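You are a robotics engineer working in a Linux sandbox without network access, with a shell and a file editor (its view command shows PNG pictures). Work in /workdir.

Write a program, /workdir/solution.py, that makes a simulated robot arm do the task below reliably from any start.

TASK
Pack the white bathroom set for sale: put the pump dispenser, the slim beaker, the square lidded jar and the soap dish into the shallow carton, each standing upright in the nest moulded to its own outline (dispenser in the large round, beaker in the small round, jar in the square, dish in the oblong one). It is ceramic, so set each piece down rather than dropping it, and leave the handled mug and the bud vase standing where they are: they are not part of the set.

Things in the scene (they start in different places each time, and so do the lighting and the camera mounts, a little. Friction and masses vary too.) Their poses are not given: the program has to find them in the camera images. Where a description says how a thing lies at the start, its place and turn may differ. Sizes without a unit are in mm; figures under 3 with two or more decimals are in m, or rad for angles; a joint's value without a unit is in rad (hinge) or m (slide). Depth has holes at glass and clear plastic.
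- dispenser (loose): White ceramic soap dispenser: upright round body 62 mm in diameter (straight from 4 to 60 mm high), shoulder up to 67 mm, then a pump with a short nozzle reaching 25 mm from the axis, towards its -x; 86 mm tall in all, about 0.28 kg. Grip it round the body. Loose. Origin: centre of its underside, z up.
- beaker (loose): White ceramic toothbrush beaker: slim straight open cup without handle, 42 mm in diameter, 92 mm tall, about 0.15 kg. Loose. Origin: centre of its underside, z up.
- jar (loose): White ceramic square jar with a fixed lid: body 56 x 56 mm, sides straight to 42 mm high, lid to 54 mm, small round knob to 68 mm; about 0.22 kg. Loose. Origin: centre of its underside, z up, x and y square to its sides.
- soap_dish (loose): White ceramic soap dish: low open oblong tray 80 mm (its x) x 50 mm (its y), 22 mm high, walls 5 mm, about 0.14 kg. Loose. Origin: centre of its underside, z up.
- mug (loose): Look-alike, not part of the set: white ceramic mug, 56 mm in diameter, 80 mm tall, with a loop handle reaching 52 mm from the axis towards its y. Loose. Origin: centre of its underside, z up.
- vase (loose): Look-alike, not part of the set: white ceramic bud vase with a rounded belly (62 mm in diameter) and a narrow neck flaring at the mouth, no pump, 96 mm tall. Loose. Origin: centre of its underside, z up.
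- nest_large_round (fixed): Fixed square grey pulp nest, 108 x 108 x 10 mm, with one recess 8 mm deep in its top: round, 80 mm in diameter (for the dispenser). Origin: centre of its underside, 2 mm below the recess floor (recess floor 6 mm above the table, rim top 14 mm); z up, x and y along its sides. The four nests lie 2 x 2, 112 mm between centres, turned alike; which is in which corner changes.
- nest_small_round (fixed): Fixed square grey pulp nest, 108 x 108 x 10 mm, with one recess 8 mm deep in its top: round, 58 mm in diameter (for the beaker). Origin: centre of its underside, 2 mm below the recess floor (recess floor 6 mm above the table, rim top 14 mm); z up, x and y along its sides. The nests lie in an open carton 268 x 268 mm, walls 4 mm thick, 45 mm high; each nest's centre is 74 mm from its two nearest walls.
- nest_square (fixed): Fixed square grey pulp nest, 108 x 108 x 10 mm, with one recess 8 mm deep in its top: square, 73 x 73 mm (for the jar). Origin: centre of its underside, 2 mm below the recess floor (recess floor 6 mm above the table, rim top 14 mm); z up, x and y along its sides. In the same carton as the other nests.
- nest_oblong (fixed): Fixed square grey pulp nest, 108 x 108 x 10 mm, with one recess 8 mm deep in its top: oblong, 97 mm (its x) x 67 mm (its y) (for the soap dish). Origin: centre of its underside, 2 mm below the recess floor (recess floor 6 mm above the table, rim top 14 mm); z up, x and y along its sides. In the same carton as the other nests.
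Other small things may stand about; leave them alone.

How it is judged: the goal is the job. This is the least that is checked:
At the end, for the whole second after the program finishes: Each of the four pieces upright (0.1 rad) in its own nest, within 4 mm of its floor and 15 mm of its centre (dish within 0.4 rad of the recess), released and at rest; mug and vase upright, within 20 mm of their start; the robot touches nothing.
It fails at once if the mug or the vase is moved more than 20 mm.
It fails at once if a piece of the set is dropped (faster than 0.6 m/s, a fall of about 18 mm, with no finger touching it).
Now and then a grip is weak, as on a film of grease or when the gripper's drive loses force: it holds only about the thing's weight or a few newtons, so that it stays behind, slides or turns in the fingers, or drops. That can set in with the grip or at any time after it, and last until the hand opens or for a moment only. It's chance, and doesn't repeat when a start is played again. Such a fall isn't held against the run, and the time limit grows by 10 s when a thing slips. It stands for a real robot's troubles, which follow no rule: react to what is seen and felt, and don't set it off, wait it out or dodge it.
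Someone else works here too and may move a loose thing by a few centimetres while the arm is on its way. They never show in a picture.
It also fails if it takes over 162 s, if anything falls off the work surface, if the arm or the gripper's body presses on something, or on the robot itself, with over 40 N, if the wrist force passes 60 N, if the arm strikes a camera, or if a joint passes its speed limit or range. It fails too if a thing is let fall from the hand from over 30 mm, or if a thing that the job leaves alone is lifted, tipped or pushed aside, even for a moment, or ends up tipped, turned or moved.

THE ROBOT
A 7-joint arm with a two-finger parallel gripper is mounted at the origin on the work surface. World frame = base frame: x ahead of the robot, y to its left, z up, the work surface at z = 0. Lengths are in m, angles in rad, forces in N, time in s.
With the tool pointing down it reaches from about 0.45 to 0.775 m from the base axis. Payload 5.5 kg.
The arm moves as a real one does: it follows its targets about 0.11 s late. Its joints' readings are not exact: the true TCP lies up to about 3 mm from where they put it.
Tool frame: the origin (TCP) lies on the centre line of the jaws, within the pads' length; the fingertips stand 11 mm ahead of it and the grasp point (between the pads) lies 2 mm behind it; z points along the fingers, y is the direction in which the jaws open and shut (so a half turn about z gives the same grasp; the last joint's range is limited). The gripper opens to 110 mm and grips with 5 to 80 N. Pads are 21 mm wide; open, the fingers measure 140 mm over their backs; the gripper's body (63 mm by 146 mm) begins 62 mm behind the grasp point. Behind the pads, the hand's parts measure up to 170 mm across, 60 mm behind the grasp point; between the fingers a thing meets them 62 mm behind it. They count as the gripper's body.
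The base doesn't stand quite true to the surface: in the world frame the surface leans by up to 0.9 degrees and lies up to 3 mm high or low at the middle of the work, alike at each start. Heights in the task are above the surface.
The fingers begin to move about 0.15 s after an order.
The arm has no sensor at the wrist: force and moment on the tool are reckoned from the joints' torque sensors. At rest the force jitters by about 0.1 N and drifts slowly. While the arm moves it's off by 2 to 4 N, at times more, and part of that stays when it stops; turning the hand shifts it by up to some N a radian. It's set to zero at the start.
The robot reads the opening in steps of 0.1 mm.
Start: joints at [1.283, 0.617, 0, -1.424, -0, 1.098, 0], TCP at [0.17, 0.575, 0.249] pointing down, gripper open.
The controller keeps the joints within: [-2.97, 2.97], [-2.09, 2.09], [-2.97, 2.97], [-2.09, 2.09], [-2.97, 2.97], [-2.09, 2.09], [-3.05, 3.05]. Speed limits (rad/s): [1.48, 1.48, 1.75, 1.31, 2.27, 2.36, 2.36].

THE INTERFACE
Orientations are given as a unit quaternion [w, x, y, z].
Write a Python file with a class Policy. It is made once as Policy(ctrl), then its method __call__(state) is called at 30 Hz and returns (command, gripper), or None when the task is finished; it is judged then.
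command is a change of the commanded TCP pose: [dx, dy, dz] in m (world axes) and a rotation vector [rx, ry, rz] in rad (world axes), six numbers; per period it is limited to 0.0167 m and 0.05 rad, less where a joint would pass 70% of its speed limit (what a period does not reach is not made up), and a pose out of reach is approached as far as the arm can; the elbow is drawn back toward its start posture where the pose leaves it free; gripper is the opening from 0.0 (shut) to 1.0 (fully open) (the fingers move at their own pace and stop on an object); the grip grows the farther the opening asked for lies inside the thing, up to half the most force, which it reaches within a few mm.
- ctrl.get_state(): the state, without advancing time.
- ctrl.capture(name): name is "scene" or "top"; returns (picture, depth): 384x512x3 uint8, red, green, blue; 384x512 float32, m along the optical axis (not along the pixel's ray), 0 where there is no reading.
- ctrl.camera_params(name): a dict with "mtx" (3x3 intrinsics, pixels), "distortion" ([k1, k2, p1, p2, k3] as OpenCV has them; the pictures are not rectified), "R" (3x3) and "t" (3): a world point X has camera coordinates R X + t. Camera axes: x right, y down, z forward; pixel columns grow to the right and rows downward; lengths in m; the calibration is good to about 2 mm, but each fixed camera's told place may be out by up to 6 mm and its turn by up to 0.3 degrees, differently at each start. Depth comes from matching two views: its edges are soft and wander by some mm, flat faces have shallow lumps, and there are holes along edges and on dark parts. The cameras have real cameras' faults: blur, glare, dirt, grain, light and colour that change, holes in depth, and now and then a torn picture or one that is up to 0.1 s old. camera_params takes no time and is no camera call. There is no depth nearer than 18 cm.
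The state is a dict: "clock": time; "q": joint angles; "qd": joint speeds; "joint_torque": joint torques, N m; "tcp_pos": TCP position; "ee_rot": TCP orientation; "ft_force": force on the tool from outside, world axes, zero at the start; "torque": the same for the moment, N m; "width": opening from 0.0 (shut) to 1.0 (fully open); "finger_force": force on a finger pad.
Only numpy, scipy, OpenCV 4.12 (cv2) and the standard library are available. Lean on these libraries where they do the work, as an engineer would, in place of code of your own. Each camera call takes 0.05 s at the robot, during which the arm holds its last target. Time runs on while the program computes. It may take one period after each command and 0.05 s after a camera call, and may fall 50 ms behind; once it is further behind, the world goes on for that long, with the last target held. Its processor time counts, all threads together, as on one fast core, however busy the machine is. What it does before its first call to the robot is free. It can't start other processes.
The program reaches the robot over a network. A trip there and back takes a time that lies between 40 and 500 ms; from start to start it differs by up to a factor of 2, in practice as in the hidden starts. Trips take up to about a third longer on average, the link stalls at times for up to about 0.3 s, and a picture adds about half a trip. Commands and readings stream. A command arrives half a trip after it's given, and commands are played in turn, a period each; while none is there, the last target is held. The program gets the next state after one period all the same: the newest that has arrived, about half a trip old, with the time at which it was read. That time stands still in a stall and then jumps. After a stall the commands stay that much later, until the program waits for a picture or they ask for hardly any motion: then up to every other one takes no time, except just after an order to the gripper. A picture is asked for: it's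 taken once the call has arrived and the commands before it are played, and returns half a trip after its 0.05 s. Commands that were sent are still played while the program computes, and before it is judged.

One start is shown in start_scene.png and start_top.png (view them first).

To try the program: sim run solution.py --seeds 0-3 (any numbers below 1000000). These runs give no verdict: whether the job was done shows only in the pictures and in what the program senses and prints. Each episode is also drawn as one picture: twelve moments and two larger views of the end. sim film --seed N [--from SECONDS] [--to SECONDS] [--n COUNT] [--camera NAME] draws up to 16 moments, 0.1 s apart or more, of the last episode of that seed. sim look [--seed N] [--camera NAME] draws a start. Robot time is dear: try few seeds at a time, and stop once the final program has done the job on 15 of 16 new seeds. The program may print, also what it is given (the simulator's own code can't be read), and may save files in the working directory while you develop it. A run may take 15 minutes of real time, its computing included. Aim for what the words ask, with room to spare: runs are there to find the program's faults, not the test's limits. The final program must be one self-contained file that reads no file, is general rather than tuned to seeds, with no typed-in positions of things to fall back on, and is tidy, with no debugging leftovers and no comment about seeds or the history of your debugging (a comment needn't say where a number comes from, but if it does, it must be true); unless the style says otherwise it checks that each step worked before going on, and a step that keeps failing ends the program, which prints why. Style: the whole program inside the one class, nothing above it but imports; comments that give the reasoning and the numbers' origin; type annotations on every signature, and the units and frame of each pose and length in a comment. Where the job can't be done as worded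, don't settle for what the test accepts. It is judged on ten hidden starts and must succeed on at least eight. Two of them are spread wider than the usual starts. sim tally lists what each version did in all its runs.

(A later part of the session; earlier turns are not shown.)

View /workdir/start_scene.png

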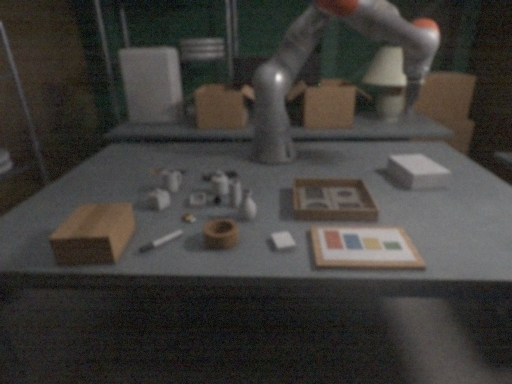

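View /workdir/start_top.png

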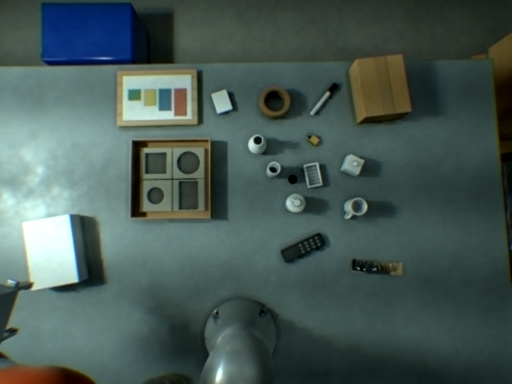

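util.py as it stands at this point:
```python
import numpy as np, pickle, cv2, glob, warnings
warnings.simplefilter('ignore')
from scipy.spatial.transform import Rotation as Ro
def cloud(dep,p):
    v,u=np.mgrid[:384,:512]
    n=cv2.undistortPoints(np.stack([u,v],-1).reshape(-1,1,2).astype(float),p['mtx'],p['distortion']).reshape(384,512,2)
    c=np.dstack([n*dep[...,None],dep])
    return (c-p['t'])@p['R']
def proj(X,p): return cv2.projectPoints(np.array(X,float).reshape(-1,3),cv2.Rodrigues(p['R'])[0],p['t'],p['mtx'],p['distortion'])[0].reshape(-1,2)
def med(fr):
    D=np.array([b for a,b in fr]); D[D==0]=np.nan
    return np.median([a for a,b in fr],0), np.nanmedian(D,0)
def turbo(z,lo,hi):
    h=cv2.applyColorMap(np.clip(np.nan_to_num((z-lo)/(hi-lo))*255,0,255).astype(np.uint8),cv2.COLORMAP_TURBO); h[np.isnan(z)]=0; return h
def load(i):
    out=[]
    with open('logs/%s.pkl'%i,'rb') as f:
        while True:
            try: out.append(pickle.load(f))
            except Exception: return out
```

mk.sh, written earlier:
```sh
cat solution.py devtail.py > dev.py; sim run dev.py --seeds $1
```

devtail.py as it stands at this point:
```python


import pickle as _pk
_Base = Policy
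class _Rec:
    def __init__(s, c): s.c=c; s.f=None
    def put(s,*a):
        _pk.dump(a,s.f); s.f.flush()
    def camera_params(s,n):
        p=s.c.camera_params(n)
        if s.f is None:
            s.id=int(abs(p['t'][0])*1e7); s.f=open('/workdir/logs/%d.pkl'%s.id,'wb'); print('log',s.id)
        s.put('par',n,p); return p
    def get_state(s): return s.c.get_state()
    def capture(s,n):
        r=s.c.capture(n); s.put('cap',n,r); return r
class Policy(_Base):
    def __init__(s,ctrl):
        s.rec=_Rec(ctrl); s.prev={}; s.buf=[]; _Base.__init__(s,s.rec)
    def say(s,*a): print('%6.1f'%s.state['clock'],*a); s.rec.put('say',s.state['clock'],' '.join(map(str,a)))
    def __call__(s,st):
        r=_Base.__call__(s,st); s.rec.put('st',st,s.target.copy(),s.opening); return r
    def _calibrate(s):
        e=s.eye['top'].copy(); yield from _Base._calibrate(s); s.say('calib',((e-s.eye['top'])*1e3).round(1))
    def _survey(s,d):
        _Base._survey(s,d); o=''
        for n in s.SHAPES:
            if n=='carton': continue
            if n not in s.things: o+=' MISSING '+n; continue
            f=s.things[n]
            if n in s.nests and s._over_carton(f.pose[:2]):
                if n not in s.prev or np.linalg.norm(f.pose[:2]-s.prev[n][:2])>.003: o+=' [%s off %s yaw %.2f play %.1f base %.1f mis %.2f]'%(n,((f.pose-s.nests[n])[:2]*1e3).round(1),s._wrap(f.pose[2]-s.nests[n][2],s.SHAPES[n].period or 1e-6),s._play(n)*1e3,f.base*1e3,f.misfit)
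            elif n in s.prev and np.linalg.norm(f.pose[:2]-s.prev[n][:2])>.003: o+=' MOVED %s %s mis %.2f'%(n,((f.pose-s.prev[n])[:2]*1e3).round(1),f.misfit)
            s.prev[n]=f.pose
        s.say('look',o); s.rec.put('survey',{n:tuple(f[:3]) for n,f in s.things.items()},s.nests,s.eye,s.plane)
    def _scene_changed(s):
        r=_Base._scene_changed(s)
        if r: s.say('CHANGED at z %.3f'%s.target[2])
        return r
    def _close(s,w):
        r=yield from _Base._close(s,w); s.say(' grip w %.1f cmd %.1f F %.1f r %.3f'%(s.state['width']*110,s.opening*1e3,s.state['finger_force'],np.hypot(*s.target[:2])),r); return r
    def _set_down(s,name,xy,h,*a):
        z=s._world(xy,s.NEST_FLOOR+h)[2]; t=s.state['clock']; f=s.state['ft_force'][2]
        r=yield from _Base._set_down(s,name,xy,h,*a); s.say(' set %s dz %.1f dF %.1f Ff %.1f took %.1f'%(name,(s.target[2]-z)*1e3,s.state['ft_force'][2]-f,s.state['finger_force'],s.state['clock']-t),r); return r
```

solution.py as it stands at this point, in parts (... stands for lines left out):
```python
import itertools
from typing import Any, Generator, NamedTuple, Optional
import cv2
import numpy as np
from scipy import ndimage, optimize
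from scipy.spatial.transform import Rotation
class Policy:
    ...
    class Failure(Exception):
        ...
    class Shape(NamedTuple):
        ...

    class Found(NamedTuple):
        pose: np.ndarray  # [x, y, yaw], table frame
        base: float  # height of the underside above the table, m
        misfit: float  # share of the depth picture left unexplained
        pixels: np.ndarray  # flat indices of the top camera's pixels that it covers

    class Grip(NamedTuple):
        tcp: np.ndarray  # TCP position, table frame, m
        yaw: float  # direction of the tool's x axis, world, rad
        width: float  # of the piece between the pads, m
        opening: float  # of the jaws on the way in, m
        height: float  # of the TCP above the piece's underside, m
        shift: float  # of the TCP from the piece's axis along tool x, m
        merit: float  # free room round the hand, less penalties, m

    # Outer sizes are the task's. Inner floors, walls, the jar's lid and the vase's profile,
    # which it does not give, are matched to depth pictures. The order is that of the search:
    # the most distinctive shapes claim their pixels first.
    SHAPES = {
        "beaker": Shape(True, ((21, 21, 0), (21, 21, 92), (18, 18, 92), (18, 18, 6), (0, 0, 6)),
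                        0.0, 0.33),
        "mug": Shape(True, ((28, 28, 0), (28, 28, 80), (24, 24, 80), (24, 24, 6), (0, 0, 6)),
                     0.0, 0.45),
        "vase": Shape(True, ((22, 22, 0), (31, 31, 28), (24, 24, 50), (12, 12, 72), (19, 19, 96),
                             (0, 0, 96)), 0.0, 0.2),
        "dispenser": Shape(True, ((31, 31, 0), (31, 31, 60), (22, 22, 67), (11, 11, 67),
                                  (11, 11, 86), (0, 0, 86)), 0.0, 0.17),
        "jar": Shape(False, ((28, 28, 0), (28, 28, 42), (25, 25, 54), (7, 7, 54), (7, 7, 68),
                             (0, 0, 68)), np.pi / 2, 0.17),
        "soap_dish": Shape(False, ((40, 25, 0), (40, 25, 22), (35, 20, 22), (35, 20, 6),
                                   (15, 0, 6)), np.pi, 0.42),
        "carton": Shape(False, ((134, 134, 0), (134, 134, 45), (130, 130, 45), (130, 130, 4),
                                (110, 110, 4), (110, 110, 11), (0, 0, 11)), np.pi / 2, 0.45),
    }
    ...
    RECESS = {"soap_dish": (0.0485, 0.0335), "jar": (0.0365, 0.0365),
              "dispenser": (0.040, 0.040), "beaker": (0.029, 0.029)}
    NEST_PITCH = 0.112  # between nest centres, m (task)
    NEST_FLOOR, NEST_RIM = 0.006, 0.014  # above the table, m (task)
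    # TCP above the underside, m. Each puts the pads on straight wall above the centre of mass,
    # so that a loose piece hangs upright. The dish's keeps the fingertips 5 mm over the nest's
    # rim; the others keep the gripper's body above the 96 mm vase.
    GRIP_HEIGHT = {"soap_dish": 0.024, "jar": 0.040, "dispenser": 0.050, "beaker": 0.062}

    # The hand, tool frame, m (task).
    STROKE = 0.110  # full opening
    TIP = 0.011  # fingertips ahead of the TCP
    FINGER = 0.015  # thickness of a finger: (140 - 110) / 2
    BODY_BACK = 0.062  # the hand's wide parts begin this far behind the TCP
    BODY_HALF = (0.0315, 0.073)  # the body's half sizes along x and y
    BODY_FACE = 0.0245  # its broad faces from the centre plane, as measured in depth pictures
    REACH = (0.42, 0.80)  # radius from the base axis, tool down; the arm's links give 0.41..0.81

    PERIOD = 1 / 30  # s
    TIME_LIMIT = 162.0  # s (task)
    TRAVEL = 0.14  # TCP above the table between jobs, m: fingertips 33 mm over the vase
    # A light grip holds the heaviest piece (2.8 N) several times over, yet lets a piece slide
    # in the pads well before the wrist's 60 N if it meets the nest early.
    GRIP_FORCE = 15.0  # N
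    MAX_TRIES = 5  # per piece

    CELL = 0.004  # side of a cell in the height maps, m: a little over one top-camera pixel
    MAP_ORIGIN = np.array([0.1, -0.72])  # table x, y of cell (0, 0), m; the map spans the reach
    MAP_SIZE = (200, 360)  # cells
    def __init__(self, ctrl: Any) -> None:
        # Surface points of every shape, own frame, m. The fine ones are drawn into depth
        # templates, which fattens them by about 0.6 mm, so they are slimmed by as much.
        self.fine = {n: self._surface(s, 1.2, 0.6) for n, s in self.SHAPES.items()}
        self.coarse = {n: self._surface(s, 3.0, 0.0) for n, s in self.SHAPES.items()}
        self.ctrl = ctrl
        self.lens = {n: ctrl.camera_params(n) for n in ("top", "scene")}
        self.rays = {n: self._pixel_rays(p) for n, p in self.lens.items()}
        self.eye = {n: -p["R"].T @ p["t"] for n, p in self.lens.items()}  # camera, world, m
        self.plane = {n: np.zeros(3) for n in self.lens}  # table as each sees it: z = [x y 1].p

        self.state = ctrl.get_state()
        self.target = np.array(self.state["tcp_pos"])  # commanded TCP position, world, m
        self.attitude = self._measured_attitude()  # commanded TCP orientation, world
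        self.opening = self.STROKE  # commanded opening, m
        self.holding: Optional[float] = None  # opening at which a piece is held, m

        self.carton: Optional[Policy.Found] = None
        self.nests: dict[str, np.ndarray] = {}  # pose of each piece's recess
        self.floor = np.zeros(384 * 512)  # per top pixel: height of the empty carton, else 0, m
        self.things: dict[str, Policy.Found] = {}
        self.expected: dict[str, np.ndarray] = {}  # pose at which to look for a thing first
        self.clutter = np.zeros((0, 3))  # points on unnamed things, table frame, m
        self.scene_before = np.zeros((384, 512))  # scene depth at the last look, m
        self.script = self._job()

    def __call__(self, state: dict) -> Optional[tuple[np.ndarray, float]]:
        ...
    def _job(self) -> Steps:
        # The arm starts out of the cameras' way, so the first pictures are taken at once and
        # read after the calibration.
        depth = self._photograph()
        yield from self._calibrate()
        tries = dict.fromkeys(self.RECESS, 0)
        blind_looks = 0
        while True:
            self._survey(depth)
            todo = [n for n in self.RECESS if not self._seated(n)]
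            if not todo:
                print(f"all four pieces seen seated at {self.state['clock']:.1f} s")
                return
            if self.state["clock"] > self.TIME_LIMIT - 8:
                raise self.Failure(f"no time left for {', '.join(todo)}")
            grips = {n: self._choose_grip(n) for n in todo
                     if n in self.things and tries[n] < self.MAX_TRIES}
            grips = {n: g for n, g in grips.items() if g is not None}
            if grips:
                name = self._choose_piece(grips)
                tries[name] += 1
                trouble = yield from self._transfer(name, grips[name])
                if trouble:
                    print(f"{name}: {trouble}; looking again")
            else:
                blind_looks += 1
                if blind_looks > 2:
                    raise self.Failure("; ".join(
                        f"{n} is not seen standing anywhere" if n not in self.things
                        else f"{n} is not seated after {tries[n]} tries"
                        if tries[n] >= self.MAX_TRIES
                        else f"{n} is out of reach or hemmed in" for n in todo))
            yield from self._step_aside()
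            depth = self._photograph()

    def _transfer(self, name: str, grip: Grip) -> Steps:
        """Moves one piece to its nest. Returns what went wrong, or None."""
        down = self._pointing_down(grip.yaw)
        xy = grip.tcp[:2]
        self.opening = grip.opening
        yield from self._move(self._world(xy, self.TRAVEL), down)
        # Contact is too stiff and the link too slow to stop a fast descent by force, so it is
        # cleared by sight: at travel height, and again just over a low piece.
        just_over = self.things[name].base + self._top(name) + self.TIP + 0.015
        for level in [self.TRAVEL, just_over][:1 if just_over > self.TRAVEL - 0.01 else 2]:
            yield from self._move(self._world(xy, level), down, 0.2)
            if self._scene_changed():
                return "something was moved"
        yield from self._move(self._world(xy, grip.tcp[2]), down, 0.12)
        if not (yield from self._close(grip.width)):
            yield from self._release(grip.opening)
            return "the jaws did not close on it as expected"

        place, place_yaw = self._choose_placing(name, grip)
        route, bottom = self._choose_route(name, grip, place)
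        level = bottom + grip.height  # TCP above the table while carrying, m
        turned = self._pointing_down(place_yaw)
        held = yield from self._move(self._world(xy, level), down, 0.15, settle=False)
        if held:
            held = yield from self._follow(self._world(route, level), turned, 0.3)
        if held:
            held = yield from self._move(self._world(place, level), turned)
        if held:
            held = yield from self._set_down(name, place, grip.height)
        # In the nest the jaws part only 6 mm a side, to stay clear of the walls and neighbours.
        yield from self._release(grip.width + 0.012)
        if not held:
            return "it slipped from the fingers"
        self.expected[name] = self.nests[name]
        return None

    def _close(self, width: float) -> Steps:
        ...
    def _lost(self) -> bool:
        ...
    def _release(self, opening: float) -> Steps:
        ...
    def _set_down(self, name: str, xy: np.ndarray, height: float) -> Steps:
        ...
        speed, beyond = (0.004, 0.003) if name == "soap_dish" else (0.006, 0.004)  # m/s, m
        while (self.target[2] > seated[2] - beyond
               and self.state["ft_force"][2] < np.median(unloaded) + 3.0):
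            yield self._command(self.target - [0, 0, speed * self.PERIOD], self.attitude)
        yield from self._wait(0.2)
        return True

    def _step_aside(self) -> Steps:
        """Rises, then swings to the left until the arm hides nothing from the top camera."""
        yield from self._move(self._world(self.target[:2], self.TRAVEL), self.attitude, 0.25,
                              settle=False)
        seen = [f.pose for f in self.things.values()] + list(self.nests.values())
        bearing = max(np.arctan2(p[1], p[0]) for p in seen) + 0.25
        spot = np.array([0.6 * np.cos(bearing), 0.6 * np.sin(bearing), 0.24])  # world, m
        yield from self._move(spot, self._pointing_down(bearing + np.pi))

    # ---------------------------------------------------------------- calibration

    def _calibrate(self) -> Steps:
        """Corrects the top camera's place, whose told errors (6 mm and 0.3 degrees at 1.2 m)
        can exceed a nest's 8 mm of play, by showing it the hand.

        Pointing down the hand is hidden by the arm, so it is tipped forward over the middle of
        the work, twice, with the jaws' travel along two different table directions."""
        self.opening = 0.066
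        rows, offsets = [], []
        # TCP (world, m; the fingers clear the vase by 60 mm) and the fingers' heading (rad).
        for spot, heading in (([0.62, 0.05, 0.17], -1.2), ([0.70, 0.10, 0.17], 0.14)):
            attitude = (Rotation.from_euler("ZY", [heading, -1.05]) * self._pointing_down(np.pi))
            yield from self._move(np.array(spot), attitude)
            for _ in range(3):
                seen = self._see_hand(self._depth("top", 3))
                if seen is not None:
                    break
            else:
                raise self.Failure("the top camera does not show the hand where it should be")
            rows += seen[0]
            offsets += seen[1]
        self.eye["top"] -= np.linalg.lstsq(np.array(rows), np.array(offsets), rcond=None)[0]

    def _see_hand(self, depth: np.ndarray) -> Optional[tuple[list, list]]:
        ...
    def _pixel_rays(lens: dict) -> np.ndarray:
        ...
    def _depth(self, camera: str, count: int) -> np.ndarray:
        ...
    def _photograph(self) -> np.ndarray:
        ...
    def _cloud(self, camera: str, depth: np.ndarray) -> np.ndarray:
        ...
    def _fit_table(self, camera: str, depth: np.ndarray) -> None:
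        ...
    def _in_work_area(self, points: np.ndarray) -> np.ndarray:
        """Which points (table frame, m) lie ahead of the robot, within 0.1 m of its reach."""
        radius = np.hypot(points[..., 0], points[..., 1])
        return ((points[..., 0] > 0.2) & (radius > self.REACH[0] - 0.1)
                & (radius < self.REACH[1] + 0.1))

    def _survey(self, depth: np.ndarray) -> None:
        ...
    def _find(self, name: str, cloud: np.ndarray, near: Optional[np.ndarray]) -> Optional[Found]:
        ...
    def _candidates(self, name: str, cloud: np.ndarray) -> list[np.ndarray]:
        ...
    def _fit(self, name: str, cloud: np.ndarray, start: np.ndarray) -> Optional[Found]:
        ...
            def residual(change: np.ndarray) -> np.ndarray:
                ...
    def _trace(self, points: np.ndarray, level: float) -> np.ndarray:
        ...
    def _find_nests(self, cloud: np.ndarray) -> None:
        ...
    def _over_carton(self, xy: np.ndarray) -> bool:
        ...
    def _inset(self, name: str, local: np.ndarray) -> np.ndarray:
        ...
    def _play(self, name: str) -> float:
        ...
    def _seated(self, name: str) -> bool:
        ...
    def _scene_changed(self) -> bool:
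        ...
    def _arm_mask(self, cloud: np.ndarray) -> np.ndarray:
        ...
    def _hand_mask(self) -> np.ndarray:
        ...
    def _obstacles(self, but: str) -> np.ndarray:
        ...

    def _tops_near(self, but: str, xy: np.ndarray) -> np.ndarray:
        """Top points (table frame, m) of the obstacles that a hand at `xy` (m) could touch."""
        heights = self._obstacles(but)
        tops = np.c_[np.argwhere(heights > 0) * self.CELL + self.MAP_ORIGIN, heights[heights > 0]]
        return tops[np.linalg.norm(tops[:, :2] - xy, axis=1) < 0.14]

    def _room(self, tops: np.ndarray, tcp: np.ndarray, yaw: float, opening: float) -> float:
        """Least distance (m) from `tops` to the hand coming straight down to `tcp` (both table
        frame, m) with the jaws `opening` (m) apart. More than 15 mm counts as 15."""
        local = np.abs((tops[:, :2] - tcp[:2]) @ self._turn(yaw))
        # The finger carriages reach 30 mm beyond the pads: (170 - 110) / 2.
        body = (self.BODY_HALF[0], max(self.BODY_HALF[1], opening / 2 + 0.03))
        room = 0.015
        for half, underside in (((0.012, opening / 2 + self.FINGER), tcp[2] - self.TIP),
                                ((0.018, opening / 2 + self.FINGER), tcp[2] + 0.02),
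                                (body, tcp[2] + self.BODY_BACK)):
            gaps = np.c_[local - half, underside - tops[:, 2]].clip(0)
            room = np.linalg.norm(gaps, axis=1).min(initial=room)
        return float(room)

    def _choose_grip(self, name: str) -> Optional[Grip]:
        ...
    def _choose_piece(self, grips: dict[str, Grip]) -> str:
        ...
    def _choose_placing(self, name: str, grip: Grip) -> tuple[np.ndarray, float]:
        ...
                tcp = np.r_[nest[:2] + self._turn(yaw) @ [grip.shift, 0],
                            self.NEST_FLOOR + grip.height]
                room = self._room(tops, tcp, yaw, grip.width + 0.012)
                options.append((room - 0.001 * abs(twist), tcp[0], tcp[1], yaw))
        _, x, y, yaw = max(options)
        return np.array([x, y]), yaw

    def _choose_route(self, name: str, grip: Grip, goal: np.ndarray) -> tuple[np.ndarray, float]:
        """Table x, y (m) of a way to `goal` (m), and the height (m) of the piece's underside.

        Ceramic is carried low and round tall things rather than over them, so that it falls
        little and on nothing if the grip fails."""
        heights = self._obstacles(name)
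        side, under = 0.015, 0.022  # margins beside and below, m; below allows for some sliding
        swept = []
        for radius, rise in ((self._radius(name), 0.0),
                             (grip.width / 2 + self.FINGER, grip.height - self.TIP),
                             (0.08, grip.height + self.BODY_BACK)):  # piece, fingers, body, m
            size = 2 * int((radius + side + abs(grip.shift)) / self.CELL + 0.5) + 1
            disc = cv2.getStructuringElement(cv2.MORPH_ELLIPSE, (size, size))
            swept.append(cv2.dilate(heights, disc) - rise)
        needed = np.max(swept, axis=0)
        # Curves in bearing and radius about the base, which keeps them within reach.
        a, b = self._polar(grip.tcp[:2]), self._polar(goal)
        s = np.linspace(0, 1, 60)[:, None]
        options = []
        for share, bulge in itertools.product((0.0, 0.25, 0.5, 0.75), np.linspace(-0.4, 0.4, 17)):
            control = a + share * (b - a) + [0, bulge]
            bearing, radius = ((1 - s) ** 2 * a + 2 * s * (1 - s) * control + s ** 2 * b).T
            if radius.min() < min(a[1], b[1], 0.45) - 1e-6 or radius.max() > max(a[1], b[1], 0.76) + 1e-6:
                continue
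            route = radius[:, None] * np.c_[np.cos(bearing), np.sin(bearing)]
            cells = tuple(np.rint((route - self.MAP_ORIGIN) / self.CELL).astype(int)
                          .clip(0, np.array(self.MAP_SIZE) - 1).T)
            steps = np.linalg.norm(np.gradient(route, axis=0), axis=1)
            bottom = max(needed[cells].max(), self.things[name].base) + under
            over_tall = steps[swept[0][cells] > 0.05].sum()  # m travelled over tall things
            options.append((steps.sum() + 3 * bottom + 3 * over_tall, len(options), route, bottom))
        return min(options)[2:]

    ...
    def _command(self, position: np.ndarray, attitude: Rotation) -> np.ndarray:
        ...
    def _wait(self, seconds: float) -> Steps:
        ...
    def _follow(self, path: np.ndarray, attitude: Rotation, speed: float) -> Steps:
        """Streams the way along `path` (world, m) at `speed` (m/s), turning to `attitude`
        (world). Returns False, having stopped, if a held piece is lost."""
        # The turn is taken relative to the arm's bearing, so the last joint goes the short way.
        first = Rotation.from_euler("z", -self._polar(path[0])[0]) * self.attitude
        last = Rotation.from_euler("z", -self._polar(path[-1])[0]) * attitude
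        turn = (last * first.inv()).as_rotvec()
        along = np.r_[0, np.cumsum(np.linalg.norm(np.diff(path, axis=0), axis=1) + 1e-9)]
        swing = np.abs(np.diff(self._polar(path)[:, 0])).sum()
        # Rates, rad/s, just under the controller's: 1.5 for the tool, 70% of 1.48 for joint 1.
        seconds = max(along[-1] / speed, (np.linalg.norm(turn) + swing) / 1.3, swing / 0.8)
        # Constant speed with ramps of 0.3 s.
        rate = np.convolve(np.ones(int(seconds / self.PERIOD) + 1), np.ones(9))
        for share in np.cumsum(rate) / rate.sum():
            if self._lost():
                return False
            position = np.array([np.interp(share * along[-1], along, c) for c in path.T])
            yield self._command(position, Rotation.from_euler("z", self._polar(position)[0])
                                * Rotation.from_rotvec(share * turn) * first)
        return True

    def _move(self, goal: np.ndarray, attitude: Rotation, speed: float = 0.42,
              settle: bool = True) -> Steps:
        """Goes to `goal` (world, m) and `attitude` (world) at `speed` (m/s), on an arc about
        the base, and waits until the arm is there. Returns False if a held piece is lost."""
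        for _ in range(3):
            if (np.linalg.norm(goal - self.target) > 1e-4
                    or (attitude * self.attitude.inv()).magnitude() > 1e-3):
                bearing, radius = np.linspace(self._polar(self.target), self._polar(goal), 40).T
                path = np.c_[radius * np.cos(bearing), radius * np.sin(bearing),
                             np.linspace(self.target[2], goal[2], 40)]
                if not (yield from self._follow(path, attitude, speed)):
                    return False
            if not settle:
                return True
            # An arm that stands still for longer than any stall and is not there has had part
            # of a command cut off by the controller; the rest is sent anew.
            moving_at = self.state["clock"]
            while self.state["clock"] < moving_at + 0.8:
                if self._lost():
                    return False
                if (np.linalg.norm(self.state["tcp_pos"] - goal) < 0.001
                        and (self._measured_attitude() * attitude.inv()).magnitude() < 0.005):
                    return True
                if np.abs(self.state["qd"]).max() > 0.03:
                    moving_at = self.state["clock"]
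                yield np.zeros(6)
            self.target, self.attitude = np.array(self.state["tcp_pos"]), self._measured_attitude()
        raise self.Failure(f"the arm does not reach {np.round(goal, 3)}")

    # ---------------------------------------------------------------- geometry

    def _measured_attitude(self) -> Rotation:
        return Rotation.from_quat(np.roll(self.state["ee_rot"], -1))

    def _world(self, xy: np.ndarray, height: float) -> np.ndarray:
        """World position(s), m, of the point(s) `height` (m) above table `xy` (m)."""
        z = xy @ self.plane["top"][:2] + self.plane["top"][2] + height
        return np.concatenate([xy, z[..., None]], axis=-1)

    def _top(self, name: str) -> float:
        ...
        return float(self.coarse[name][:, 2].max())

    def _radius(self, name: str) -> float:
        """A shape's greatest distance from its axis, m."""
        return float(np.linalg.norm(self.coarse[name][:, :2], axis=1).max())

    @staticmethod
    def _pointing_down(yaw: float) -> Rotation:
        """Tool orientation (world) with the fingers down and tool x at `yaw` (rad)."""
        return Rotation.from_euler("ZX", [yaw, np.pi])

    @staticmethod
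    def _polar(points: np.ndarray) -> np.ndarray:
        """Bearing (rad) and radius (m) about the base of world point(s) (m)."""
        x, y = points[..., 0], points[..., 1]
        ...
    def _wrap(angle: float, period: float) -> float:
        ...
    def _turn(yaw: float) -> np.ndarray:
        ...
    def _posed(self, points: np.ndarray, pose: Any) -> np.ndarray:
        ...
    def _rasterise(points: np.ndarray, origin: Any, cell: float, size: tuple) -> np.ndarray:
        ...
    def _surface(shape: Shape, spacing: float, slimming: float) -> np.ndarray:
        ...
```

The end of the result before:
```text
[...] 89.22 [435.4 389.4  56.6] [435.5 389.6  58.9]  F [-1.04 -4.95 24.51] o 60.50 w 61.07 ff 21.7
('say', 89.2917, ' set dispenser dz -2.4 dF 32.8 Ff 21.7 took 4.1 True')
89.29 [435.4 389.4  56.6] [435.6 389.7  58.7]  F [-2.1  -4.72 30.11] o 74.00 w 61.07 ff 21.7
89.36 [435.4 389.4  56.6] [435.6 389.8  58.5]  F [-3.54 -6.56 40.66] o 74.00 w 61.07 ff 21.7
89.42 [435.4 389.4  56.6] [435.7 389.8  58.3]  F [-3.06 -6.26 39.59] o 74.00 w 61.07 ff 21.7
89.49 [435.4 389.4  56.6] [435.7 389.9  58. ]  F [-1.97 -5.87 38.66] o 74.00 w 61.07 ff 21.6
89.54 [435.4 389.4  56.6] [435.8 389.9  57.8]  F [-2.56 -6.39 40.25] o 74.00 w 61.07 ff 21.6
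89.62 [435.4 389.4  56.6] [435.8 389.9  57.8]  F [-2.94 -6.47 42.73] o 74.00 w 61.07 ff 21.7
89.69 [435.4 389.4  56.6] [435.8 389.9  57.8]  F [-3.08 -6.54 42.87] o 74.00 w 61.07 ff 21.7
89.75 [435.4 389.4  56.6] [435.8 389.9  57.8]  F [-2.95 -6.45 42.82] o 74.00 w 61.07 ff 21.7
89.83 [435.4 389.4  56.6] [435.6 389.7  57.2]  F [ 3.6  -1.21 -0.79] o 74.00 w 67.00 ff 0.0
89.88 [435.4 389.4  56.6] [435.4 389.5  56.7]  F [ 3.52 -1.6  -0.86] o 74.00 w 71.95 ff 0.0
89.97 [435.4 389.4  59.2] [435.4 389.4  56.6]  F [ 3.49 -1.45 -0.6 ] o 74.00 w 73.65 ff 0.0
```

```bash
cd /workdir; cat > creep.py <<'E'
from util import *
import sys,os
for f in sys.argv[1:]:
    L=load(f); seq=[]; print(f)
    for r in L:
        if r[0]=='st':
            s=r[1]
            if s['finger_force']>0: seq.append((s['width']*110,s['finger_force'],r[3]*1e3))
            elif seq: print('  cmd',seq[0][2],' '.join('%.1f/%.0f'%a[:2] for a in seq[2::14])); seq=[]
    if seq: print('  cmd',seq[0][2],' '.join('%.1f/%.0f'%a[:2] for a in seq[2::14]))
E
python3 creep.py 632697 741610 326434 709903
cat > kin.py <<'E'
import numpy as np
from scipy.spatial.transform import Rotation as Ro
L=[.36,0,.42,0,.4,0,.273]; AX=['z','y','z','-y','z','y','z']
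def fk(q):
    p=np.zeros(3);R=np.eye(3);J=[];O=[]
    for i in range(7):
        a={'z':[0,0,1],'y':[0,1,0],'-y':[0,-1,0]}[AX[i]]; J.append(R@a); O.append(p.copy()); R=R@Ro.from_rotvec(np.array(a)*q[i]).as_matrix(); p=p+R@[0,0,L[i]]
    return p,R,np.array([np.r_[np.cross(j,p-o),j] for j,o in zip(J,O)]).T
if __name__=='__main__':
    from util import load
    for r in load(709903)[5::200]:
        if r[0]=='st': print((fk(r[1]['q'])[0]-r[1]['tcp_pos']).round(4))
E
python3 kin.py
```

```text
632697
  cmd 78.5 81.3/0 79.4/40 79.4/40 79.4/40 79.4/40 79.4/40 79.4/40 79.4/40 79.4/40 79.4/40 79.4/40 79.4/40 79.4/40 79.4/40 79.4/40 79.4/40 79.4/40 79.4/40 79.4/40 79.4/40 79.4/40
  cmd 40.5 41.8/30 41.7/40 41.7/40 41.7/40 41.7/40 41.7/40 41.7/40 41.7/40 41.7/40 41.7/40 41.7/40 41.7/40 41.7/40 41.7/40 41.7/40 41.7/40 41.7/40
  cmd 54.5 55.6/40 55.6/40 55.6/40 55.6/40 55.6/40 55.6/40 55.6/40 55.6/40 55.6/40 55.6/40 55.6/40 55.6/40 55.6/40 55.6/40 55.6/40 55.6/40 55.6/40 55.6/40
  cmd 60.5 61.1/21 61.1/22 61.1/22 61.1/22 61.1/22 61.1/22 61.1/22 61.1/22 61.1/22 61.1/22 61.1/22 61.1/22 61.1/22 61.1/22 61.1/22 61.1/22 61.1/22 61.1/22 61.1/22 61.1/22
741610
  cmd 54.5 
  cmd 54.5 56.3/39 56.3/39 56.3/39 56.3/39 56.3/39 56.3/39 56.3/39 56.3/39 56.3/39 56.3/39 56.3/39 56.3/39 56.3/39 56.3/39
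  cmd 60.5 
  cmd 60.5 61.3/34 61.3/36 61.3/36 61.3/36 61.3/36 61.3/36 61.3/36 61.3/36 61.3/36 61.3/36 61.3/36 61.3/36 61.3/36 61.3/36 61.3/36
326434
  cmd 60.5 61.5/23 61.3/34 61.3/34 61.3/34 61.3/34 61.3/34 61.3/34 61.3/34 61.3/34 61.3/34 61.3/34 61.3/34 61.3/34 61.3/34
709903
  cmd 54.5 
  cmd 54.5 55.6/40 55.6/40 55.6/40 55.6/40 55.6/40 55.6/40 55.6/40 55.6/40 55.6/40 55.6/40 55.6/40 55.6/40 55.6/40
  cmd 40.5 41.7/40 41.7/40 41.7/40 41.7/40 41.7/40 41.7/40 41.7/40 41.7/40 41.7/40 41.7/40 41.7/40 41.7/40 41.7/40
[ 0.0004  0.     -0.0002]
[ 0.0004  0.     -0.0002]
[ 0.      0.     -0.0005]
[ 0.      0.     -0.0005]
[-0.      0.     -0.0005]
[ 0.      0.     -0.0005]
[-0.      0.     -0.0005]
```

```bash
cd /workdir; cat > ed1.py <<'E'
import re
s=open('solution.py').read()
def rep(a,b):
    global s
    assert s.count(a)==1,(s.count(a),a); s=s.replace(a,b)
def between(a,b,new):
    global s
    i=s.index(a); j=s.index(b,i); s=s[:i]+new+s[j:]
between('    class Grip(NamedTuple):','    # Outer sizes','''    class Grip(NamedTuple):
        tcp: np.ndarray  # TCP position, table frame, m
        yaw: float  # direction of the tool's x axis, world, rad
        lean: float  # of the hand about the jaws' axis, rad
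        width: float  # of the piece between the pads, m
        opening: float  # of the jaws, m
        shift: float  # of the TCP from the piece's axis along tool x, m
        merit: float  # free room round the hand, less penalties, m

''')
rep('"dispenser": 0.050, "beaker": 0.062}\n','''"dispenser": 0.046, "beaker": 0.062}
    # Height kept under a carried piece, m: more than it can slide before it leaves the pads.
    SLIDE = {"soap_dish": 0.025, "jar": 0.030, "dispenser": 0.030, "beaker": 0.045}
''')
between('    REACH = (0.42','\n    PERIOD','''    # The arm, m: sizes that reproduce the TCP positions it reports from its joint angles.
    SHOULDER, UPPER_ARM, FOREARM, WRIST_TO_TCP = 0.36, 0.42, 0.40, 0.273
    ELBOW = (0.4, 2.05)  # usable bend, rad: short of the stretched arm and of the 2.09 limit
    WORK_AREA = (0.32, 0.90)  # radii about the base within which things are looked for, m
''')
between('    # A light grip holds','    MAX_TRIES','')
rep('''        self.holding: Optional[float] = None  # opening at which a piece is held, m
''','''        self.holding = False
''')
rep('''            grips = {n: self._choose_grip(n) for n in todo
                     if n in self.things and tries[n] < self.MAX_TRIES}
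            grips = {n: g for n, g in grips.items() if g is not None}
            if grips:
                name = self._choose_piece(grips)
                tries[name] += 1
                trouble = yield from self._transfer(name, grips[name])''','''            plans = {n: self._plan(n) for n in todo
                     if n in self.things and tries[n] < self.MAX_TRIES}
            plans = {n: p for n, p in plans.items() if p is not None}
            if plans:
                name = self._choose_piece({n: p[0] for n, p in plans.items()})
                tries[name] += 1
                trouble = yield from self._transfer(name, *plans[name])''')
between('    def _transfer(','    def _step_aside(','''    def _transfer(self, name: str, pick: Grip, place: Grip) -> Steps:
        """Moves one piece to its nest. Returns what went wrong, or None."""
        route, bottom = self._choose_route(name, pick, place)
        xy, down = pick.tcp[:2], self._pointing_down(pick.yaw, pick.lean)
        self.opening = pick.opening
        yield from self._move(self._world(xy, self.TRAVEL), down)
        # Contact is too stiff and the link too slow to stop a fast descent by force, so it is
        # cleared by sight: at travel height, and again just over a low piece.
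        just_over = self.things[name].base + self._top(name) + self.TIP + 0.015
        for level in [self.TRAVEL] + [just_over] * (just_over < self.TRAVEL - 0.02):
            yield from self._move(self._world(xy, level), down, 0.2)
            if self._scene_changed():
                return "something was moved"
        yield from self._move(self._world(xy, pick.tcp[2]), down, 0.12)
        if not (yield from self._close(pick.width)):
            yield from self._release(pick.opening)
            return "the jaws did not close on it as expected"

        level = bottom + self.GRIP_HEIGHT[name]  # TCP above the table while carrying, m
        turned = self._pointing_down(place.yaw, place.lean)
        held = ((yield from self._move(self._world(xy, level), down, 0.15, settle=False))
                and (yield from self._follow(self._world(route, level), turned, 0.3))
                and (yield from self._move(self._world(place.tcp[:2], level), turned))
                and (yield from self._set_down(name, place)))
        yield from self._release(place.opening)
        if not held:
            return "it slipped from the fingers"
        self.expected[name] = self.nests[name]
        return None

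    def _close(self, width: float) -> Steps:
        """Grips a piece `width` (m) across firmly. Returns whether it is there."""
        # The jaws close at 60 mm/s so as not to knock it, to 2.5 mm inside it: the full 40 N.
        while self.opening > width - 0.0025:
            self.opening = max(self.opening - 0.06 * self.PERIOD, width - 0.0025)
            yield np.zeros(6)
        until = self.state["clock"] + 1.2  # covers the link's longest trip and the fingers' lag
        while self.state["finger_force"] < 20 and self.state["clock"] < until:
            yield np.zeros(6)
        yield from self._wait(0.15)
        self.holding = (self.state["finger_force"] > 0.5
                        and abs(self.state["width"] * self.STROKE - width) < 0.005)
        return self.holding

    def _lost(self) -> bool:
        """Whether the held piece has left the fingers: they feel nothing and have closed up."""
        return (self.holding and self.state["finger_force"] < 0.3
                and self.state["width"] * self.STROKE < self.opening + 0.0002)

    def _release(self, opening: float) -> Steps:
        """Opens the jaws to `opening` (m) and waits until they are seen there."""
        self.holding = False
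        self.opening = opening
        until = self.state["clock"] + 3.0
        while self.state["width"] * self.STROKE < opening - 0.002:
            if self.state["clock"] > until:
                raise self.Failure("the jaws do not open")
            yield np.zeros(6)

    def _set_down(self, name: str, place: Grip) -> Steps:
        """Lowers the held piece until its nest bears it. Returns False if it is lost first."""
        seated = self._world(place.tcp[:2], place.tcp[2])  # TCP, piece on the floor, world, m
        # First only so far that a piece which has slid in the pads still hangs free.
        clear = min(self.target[2] - seated[2], self.NEST_RIM - self.NEST_FLOOR + self.SLIDE[name])
        if not (yield from self._move(seated + [0, 0, clear], self.attitude, 0.15)):
            return False
        # Contact builds some 45 N per mm and news of it is up to 0.5 s late. So the grip is
        # eased to about 15 N (it gives 38 N per mm asked inside the piece): with the pads'
        # friction of about 1 the piece then slides at 30 N, half the wrist's limit.
        self.opening = self.state["width"] * self.STROKE - 0.00035
        until = self.state["clock"] + 1.5
        while self.state["finger_force"] > 20:
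            if self.state["clock"] > until:
                raise self.Failure("the grip does not ease")
            yield np.zeros(6)
        # The force reading has an offset of several N that changes with each move, but is
        # steady to 0.5 N in a slow straight descent; so only rises are used, a large one first.
        hanging = self.state["ft_force"][2]
        if not (yield from self._move(seated + [0, 0, 0.004], self.attitude, 0.06)):
            return False
        unloaded = self.state["ft_force"][2]
        if unloaded < hanging + 10:
            # A piece in a weak grip lands unfelt, so the search ends 3 mm below the floor.
            while self.target[2] > seated[2] - 0.003 and self.state["ft_force"][2] < unloaded + 3:
                yield self._command(self.target - [0, 0, 0.003 * self.PERIOD], self.attitude)
        return True

''')
rep('''(([0.62, 0.05, 0.17], -1.2), ([0.70, 0.10, 0.17], 0.14))''','''(([0.62, 0.10, 0.17], -0.7), ([0.52, 0.02, 0.17], -2.0))''')
rep('''        Pointing down the hand is hidden by the arm, so it is tipped forward over the middle of
        the work, twice, with the jaws' travel along two different table directions."""''','''        Pointing down the hand is hidden by the arm, so it is tipped by 60 degrees over the middle
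        of the work, twice, with the jaws' travel along two different table directions. It is
        tipped sideways, since tipping it forward would pass the wrist's singular pose."""''')
rep('''        """Which points (table frame, m) lie ahead of the robot, within 0.1 m of its reach."""
        radius = np.hypot(points[..., 0], points[..., 1])
        return ((points[..., 0] > 0.2) & (radius > self.REACH[0] - 0.1)
                & (radius < self.REACH[1] + 0.1))''','''        """Which points (table frame, m) lie ahead of the robot, in or near its reach."""
        radius = np.hypot(points[..., 0], points[..., 1])
        return (points[..., 0] > 0.2) & (radius > self.WORK_AREA[0]) & (radius < self.WORK_AREA[1])''')
between('    def _room(','    def _choose_route(','''    def _room(self, tops: np.ndarray, grip: Grip) -> float:
        """Least distance (m) from `tops` (table frame, m) to the hand coming straight down into
        `grip`. More than 15 mm counts as 15; a grip out of the arm's reach has -1."""
        down = self._pointing_down(grip.yaw, grip.lean)
        bend = self._elbow(np.array([grip.tcp, [*grip.tcp[:2], self.TRAVEL]]), down)
        if bend.min() < self.ELBOW[0] or bend.max() > self.ELBOW[1]:
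            return -1.0
        local = (tops[:, :2] - grip.tcp[:2]) @ self._turn(grip.yaw)
        jaws = grip.opening / 2 + self.FINGER
        # Pads, finger roots and body: half sizes and how far behind the TCP each begins, m. The
        # finger carriages reach 30 mm beyond the pads, (170 - 110) / 2, and so may pass the body.
        parts = ((0.012, jaws, -self.TIP), (0.018, jaws, 0.02),
                 (self.BODY_HALF[0], max(self.BODY_HALF[1], grip.opening / 2 + 0.03), self.BODY_BACK))
        room = 0.015
        for half_x, half_y, back in parts:
            underside = grip.tcp[2] + back * np.cos(grip.lean) - half_x * abs(np.sin(grip.lean))
            gaps = np.c_[np.abs(local + [back * np.sin(grip.lean), 0]) - [half_x, half_y],
                         underside - tops[:, 2]]
            room = np.linalg.norm(gaps.clip(0), axis=1).min(initial=room)
        return float(room)

    def _plan(self, name: str) -> Optional[tuple[Grip, Grip]]:
        """How to pick a piece and how to place it, or None if no way leaves 3 mm of room."""
        # The hand leans only if it must: to reach farther in or out, or to get past a neighbour.
        for leans in ((0.0,), (0.15, -0.15), (0.3, -0.3)):
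            picks = [g for lean in leans for g in self._picks(name, lean)]
            for index in np.argsort([-g.merit for g in picks]):
                place = self._placing(name, picks[index])
                if place is not None:
                    return picks[index], place
        return None

    def _picks(self, name: str, lean: float) -> list[Grip]:
        """The usable grips on a piece with the hand leaning by `lean` (rad)."""
        found, shape = self.things[name], self.SHAPES[name]
        tops = self._tops_near(name, found.pose[:2])
        straight = self._polar(found.pose)[0] + np.pi  # yaw with the last joint at 0
        half_x, half_y = np.array(shape.rings[0][:2]) / 1000
        if shape.round:
            ways = [(straight + a, 2 * half_x, 0.0) for a in np.arange(12) * np.pi / 12]
        else:
            # An oblong piece can also be taken off-centre, which moves the hand off a neighbour.
            slack = half_x - half_y
            ways = [(found.pose[2], 2 * half_y, s) for s in {0.0, slack, -slack}]
            ways.append((found.pose[2] + np.pi / 2, 2 * half_x, 0.0))
        picks = []
        for (way, width, shift), margin in itertools.product(ways, (0.012, 0.009, 0.006)):
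            twist = self._wrap(way - straight, np.pi)
            tcp = np.r_[found.pose[:2] + self._turn(straight + twist) @ [shift, 0],
                        found.base + self.GRIP_HEIGHT[name]]
            grip = self.Grip(tcp, straight + twist, lean, width, width + 2 * margin, shift, 0.0)
            room = self._room(tops, grip)
            # Room beside the piece matters as much as room outside the fingers; after that a
            # centred grip across the narrow way with little twist of the wrist is preferred.
            merit = (min(room, margin) + 0.3 * room - 0.2 * abs(shift)
                     - 0.05 * (width - 2 * half_y) - 0.0005 * abs(twist))
            if room > 0.003:
                picks.append(grip._replace(merit=merit))
        return picks

    def _placing(self, name: str, pick: Grip) -> Optional[Grip]:
        """The hand's place with the piece, held as in `pick`, in the middle of its recess."""
        nest, period = self.nests[name], self.SHAPES[name].period or np.pi / 12
        tops = self._tops_near(name, nest[:2])
        tops = tops[tops[:, 2] > self.NEST_RIM]
        # Joint 7's angle (but for its sign) at the pick, and the yaw it gives at the nest.
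        wrist = self._wrap(pick.yaw - self._polar(pick.tcp)[0] - np.pi, 2 * np.pi)
        carried = self._polar(nest)[0] + np.pi + wrist
        aligned = pick.yaw + nest[2] - self.things[name].pose[2]
        best = None
        for yaw in aligned + np.arange(0, 2 * np.pi - 1e-6, period):
            twist = self._wrap(yaw - carried, 2 * np.pi)
            tcp = np.r_[nest[:2] + self._turn(yaw) @ [pick.shift, 0],
                        self.NEST_FLOOR + self.GRIP_HEIGHT[name]]
            # The jaws part only 6 mm a side here, to stay clear of the walls and neighbours.
            place = pick._replace(tcp=tcp, yaw=yaw, opening=pick.width + 0.012)
            room = self._room(tops, place)
            merit = room - 0.001 * abs(twist)
            if (room > 0.003 and abs(wrist + twist) < 2.6  # joint 7 ends at 3.05 rad
                    and (best is None or merit > best.merit)):
                best = place._replace(merit=merit)
        return best

    def _choose_piece(self, picks: dict[str, Grip]) -> str:
        """A piece with room round it goes first, since that frees its neighbours; among those,
        the nearest to the carton, since that clears the others' way."""
        return max((min(g.merit, 0.012) - 0.02 * abs(g.lean)
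                    - 0.003 * np.linalg.norm(g.tcp[:2] - self.carton.pose[:2]), n)
                   for n, g in picks.items())[1]

''')
rep('''name: str, grip: Grip, goal: np.ndarray) -> tuple[np.ndarray, float]:
        """Table x, y (m) of a way to `goal` (m), and the height (m) of the piece's underside.''','''name: str, pick: Grip, place: Grip) -> tuple[np.ndarray, float]:
        """Table x, y (m) of the way to the nest, and the height (m) of the piece's underside.''')
between("        side, under = 0.015","            disc =",'''        above, swept = self.GRIP_HEIGHT[name], []
        # Piece, fingers and body: radius about the TCP and height over the piece's underside, m.
        for radius, rise in ((self._radius(name) + abs(pick.shift), 0.0),
                             (pick.width / 2 + self.FINGER, above - self.TIP),
                             (0.08, above + self.BODY_BACK)):
            size = 2 * round((radius + 0.015) / self.CELL) + 1  # with 15 mm to spare beside it
''')
rep("a, b = self._polar(grip.tcp[:2]), self._polar(goal)","a, b = self._polar(pick.tcp), self._polar(place.tcp)\n        inner, outer = min(a[1], b[1], 0.45) - 1e-6, max(a[1], b[1], 0.76) + 1e-6")
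rep("radius.min() < min(a[1], b[1], 0.45) - 1e-6 or radius.max() > max(a[1], b[1], 0.76) + 1e-6","radius.min() < inner or radius.max() > outer")
rep("self.things[name].base) + under","self.things[name].base) + self.SLIDE[name]")
between("        along = np.r_[0, np.cumsum","    def _move(",'''        bearings = self._polar(path)[:, 0]
        attitudes = (Rotation.from_euler("z", bearings[:, None])
                     * Rotation.from_rotvec(np.linspace(0, 1, len(path))[:, None] * turn) * first)
        # Each stretch takes as long as its slowest part needs. The rates (rad/s) are a little
        # under the controller's: 1.5 for the tool, 70% of 1.48 and 1.31 for joints 1 and 4.
        seconds = np.max([np.linalg.norm(np.diff(path, axis=0), axis=1) / speed,
                          (attitudes[1:] * attitudes[:-1].inv()).magnitude() / 1.2,
                          np.abs(np.diff(bearings)) / 0.85,
                          np.abs(np.diff(self._elbow(path, attitudes))) / 0.75], axis=0)
        times = np.r_[0, np.cumsum(seconds + 1e-6)]
        rate = np.convolve(np.ones(int(times[-1] / self.PERIOD) + 1), np.ones(9))  # 0.3 s ramps
        ticks = np.minimum(np.cumsum(rate) / rate.sum(), 1.0) * times[-1]
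        positions = np.array([np.interp(ticks, times, c) for c in path.T]).T
        for position, turned in zip(positions, Slerp(times, attitudes)(ticks)):
            if self._lost():
                return False
            yield self._command(position, turned)
        return True

''')
rep("import Rotation\n","import Rotation, Slerp\n")
between("            moving_at = self.state","            self.target, self.attitude = np.array(self.state","""            still_since, last = self.state["clock"], self.state["tcp_pos"]
            while self.state["clock"] < still_since + 0.7:
                if self._lost():
                    return False
                if (np.linalg.norm(self.state["tcp_pos"] - goal) < 0.001
                        and (self._measured_attitude() * attitude.inv()).magnitude() < 0.005):
                    return True
                if np.linalg.norm(self.state["tcp_pos"] - last) > 0.0005:
                    still_since, last = self.state["clock"], self.state["tcp_pos"]
                yield np.zeros(6)
""")
rep('''    def _pointing_down(yaw: float) -> Rotation:
        """Tool orientation (world) with the fingers down and tool x at `yaw` (rad)."""
        return Rotation.from_euler("ZX", [yaw, np.pi])''','''    def _pointing_down(yaw: float, lean: float = 0.0) -> Rotation:
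        """Tool orientation (world) with the fingers down, tool x at `yaw` (rad) and the
        fingertips swung towards tool x by `lean` (rad)."""
        return Rotation.from_euler("ZXY", [yaw, np.pi, lean])''')
rep('''    def _world(self''','''    def _elbow(self, positions: np.ndarray, attitude: Rotation) -> np.ndarray:
        """The elbow's bend (rad) with the TCP at `positions` (world, m) and `attitude` (world)."""
        wrists = positions - attitude.apply([0, 0, self.WRIST_TO_TCP]) - [0, 0, self.SHOULDER]
        cosine = (((wrists ** 2).sum(axis=1) - self.UPPER_ARM ** 2 - self.FOREARM ** 2)
                  / (2 * self.UPPER_ARM * self.FOREARM))
        return np.arccos(cosine.clip(-1, 1))

    def _world(self''')
open('solution.py','w').write(s)

d=open('devtail.py').read()
d=d.replace("s.put('cap',n,r)","s.put('cap',n,np.rint(r[1]*1e4).clip(0,65535).astype(np.uint16))")
d=d.replace("def _set_down(s,name,xy,h,*a):\n        z=s._world(xy,s.NEST_FLOOR+h)[2]","def _set_down(s,name,pl):\n        z=s._world(pl.tcp[:2],pl.tcp[2])[2]").replace("_Base._set_down(s,name,xy,h,*a)","_Base._set_down(s,name,pl)")
d+='''    def _transfer(s,n,a,b):
        s.say('go',n,'merit %.1f/%.1f lean %.2f open %.0f shift %.0f'%(a.merit*1e3,b.merit*1e3,a.lean,a.opening*1e3,a.shift*1e3),a.tcp.round(3)); return (yield from _Base._transfer(s,n,a,b))
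    def _move(s,g,*a,**k):
        s.nf=0; r=yield from _Base._move(s,g,*a,**k)
        if s.nf>1: s.say('  RESYNC',s.nf,g.round(3))
        return r
    def _follow(s,*a):
        s.nf=getattr(s,'nf',0)+1; r=yield from _Base._follow(s,*a)
        if not r: s.say('  LOST at',s.state['tcp_pos'].round(3))
        return r
'''
open('devtail.py','w').write(d)
E
python3 ed1.py; rm logs/*; sh mk.sh 0-3
```

```text
seed 0: stopped at 10.55 s: the program stopped with an error, or used up its computing time (10.55 s, 0.92 s of it while the program computed)
  peaks (forces smoothed over 0.04 s; joint_speed as a share of its limit): {'wrist_N': 2.65, 'joint_speed': 0.7}
  printed:
    Traceback (most recent call last):
      File "/workdir/dev.py", line 867, in __call__
        r=_Base.__call__(s,st); s.rec.put('st',st,s.target.copy(),s.opening); return r
      File "/workdir/dev.py", line 134, in __call__
        return next(self.script), self.opening / self.STROKE
               ~~~~^^^^^^^^^^^^^
      File "/workdir/dev.py", line 164, in _job
        trouble = yield from self._transfer(name, *plans[name])
                  ^^^^^^^^^^^^^^^^^^^^^^^^^^^^^^^^^^^^^^^^^^^^^
      File "/workdir/dev.py", line 891, in _transfer
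        s.say('go',n,'merit %.1f/%.1f lean %.2f open %.0f shift %.0f'%(a.merit*1e3,b.merit*1e3,a.lean,a.opening*1e3,a.shift*1e3),a.tcp.round(3)); return (yield from _Base._transfer(s,n,a,b))
                                                                                                                                                          ^^^^^^^^^^^^^^^^^^^^^^^^^^^^^^^^^^^
      File "/workdir/dev.py", line 187, in _transfer
        for level in [self.TRAVEL] + [just_over] * (just_over < self.TRAVEL - 0.02):
                                     ~~~~~~~~~~~~^~~~~~~~~~~~~~~~~~~~~~~~~~~~~~~~~~
    TypeError: can't multiply sequence by non-int of type 'numpy.bool'
    log 632697
       6.0 calib [0.8 1.9 0.3]
       6.0 look 
       6.0 go soap_dish merit 14.6/9.3 lean 0.00 open 104 shift 0 [ 0.58  -0.127  0.024]
      10.5   RESYNC 2 [ 0.58  -0.127  0.138]
seed 1: stopped at 8.96 s: the program stopped with an error, or used up its computing time (8.96 s, 0.89 s of it while the program computed)
  peaks (forces smoothed over 0.04 s; joint_speed as a share of its limit): {'wrist_N': 3.19, 'joint_speed': 0.58}
  printed:
    Traceback (most recent call last):
      File "/workdir/dev.py", line 867, in __call__
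        r=_Base.__call__(s,st); s.rec.put('st',st,s.target.copy(),s.opening); return r
      File "/workdir/dev.py", line 134, in __call__
        return next(self.script), self.opening / self.STROKE
               ~~~~^^^^^^^^^^^^^
      File "/workdir/dev.py", line 164, in _job
        trouble = yield from self._transfer(name, *plans[name])
                  ^^^^^^^^^^^^^^^^^^^^^^^^^^^^^^^^^^^^^^^^^^^^^
      File "/workdir/dev.py", line 891, in _transfer
        s.say('go',n,'merit %.1f/%.1f lean %.2f open %.0f shift %.0f'%(a.merit*1e3,b.merit*1e3,a.lean,a.opening*1e3,a.shift*1e3),a.tcp.round(3)); return (yield from _Base._transfer(s,n,a,b))
                                                                                                                                                          ^^^^^^^^^^^^^^^^^^^^^^^^^^^^^^^^^^^
      File "/workdir/dev.py", line 187, in _transfer
        for level in [self.TRAVEL] + [just_over] * (just_over < self.TRAVEL - 0.02):
                                     ~~~~~~~~~~~~^~~~~~~~~~~~~~~~~~~~~~~~~~~~~~~~~~
    TypeError: can't multiply sequence by non-int of type 'numpy.bool'
    log 741610
       5.6 calib [-3.8  6.9 -5.7]
       5.6 look 
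       5.6 go jar merit 16.2/14.4 lean 0.00 open 80 shift 0 [0.685 0.016 0.04 ]
seed 2: stopped at 11.42 s: the program stopped with an error, or used up its computing time (11.42 s, 1.29 s of it while the program computed)
  peaks (forces smoothed over 0.04 s; joint_speed as a share of its limit): {'wrist_N': 2.72, 'joint_speed': 0.7}; upsets: ['dispenser was moved 19 mm at 8.3 s']
  printed:
    Traceback (most recent call last):
      File "/workdir/dev.py", line 867, in __call__
        r=_Base.__call__(s,st); s.rec.put('st',st,s.target.copy(),s.opening); return r
      File "/workdir/dev.py", line 134, in __call__
        return next(self.script), self.opening / self.STROKE
               ~~~~^^^^^^^^^^^^^
      File "/workdir/dev.py", line 164, in _job
        trouble = yield from self._transfer(name, *plans[name])
                  ^^^^^^^^^^^^^^^^^^^^^^^^^^^^^^^^^^^^^^^^^^^^^
      File "/workdir/dev.py", line 891, in _transfer
        s.say('go',n,'merit %.1f/%.1f lean %.2f open %.0f shift %.0f'%(a.merit*1e3,b.merit*1e3,a.lean,a.opening*1e3,a.shift*1e3),a.tcp.round(3)); return (yield from _Base._transfer(s,n,a,b))
                                                                                                                                                          ^^^^^^^^^^^^^^^^^^^^^^^^^^^^^^^^^^^
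      File "/workdir/dev.py", line 187, in _transfer
        for level in [self.TRAVEL] + [just_over] * (just_over < self.TRAVEL - 0.02):
                                     ~~~~~~~~~~~~^~~~~~~~~~~~~~~~~~~~~~~~~~~~~~~~~~
    TypeError: can't multiply sequence by non-int of type 'numpy.bool'
    log 326434
       5.9 calib [ 3.3  1.5 -1.6]
       5.9 look 
       5.9 go dispenser merit 16.5/14.9 lean 0.00 open 86 shift 0 [ 0.438 -0.085  0.046]
      11.4   RESYNC 2 [ 0.438 -0.085  0.138]
seed 3: stopped at 11.50 s: the program stopped with an error, or used up its computing time (11.5 s, 1.36 s of it while the program computed)
  peaks (forces smoothed over 0.04 s; joint_speed as a share of its limit): {'wrist_N': 2.65, 'joint_speed': 0.7}; upsets: ['dispenser was moved 25 mm at 8.7 s']
  printed:
    Traceback (most recent call last):
      File "/workdir/dev.py", line 867, in __call__
        r=_Base.__call__(s,st); s.rec.put('st',st,s.target.copy(),s.opening); return r
      File "/workdir/dev.py", line 134, in __call__
        return next(self.script), self.opening / self.STROKE
               ~~~~^^^^^^^^^^^^^
      File "/workdir/dev.py", line 164, in _job
        trouble = yield from self._transfer(name, *plans[name])
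                  ^^^^^^^^^^^^^^^^^^^^^^^^^^^^^^^^^^^^^^^^^^^^^
      File "/workdir/dev.py", line 891, in _transfer
        s.say('go',n,'merit %.1f/%.1f lean %.2f open %.0f shift %.0f'%(a.merit*1e3,b.merit*1e3,a.lean,a.opening*1e3,a.shift*1e3),a.tcp.round(3)); return (yield from _Base._transfer(s,n,a,b))
                                                                                                                                                          ^^^^^^^^^^^^^^^^^^^^^^^^^^^^^^^^^^^
      File "/workdir/dev.py", line 187, in _transfer
        for level in [self.TRAVEL] + [just_over] * (just_over < self.TRAVEL - 0.02):
                                     ~~~~~~~~~~~~^~~~~~~~~~~~~~~~~~~~~~~~~~~~~~~~~~
    TypeError: can't multiply sequence by non-int of type 'numpy.bool'
    log 709903
       5.7 calib [-0.8 -1.9  2.2]
       5.7 look 
       5.7 go jar merit 16.2/14.3 lean 0.00 open 80 shift 0 [ 0.477 -0.12   0.04 ]
      11.4   RESYNC 2 [ 0.477 -0.12   0.14 ]
seed 0 drawn, picture: /workdir/pics/film_30_0.png
seed 1 drawn, picture: /workdir/pics/film_30_1.png
seed 2 drawn, picture: /workdir/pics/film_30_2.png
seed 3 drawn, picture: /workdir/pics/film_30_3.png
4 run
```

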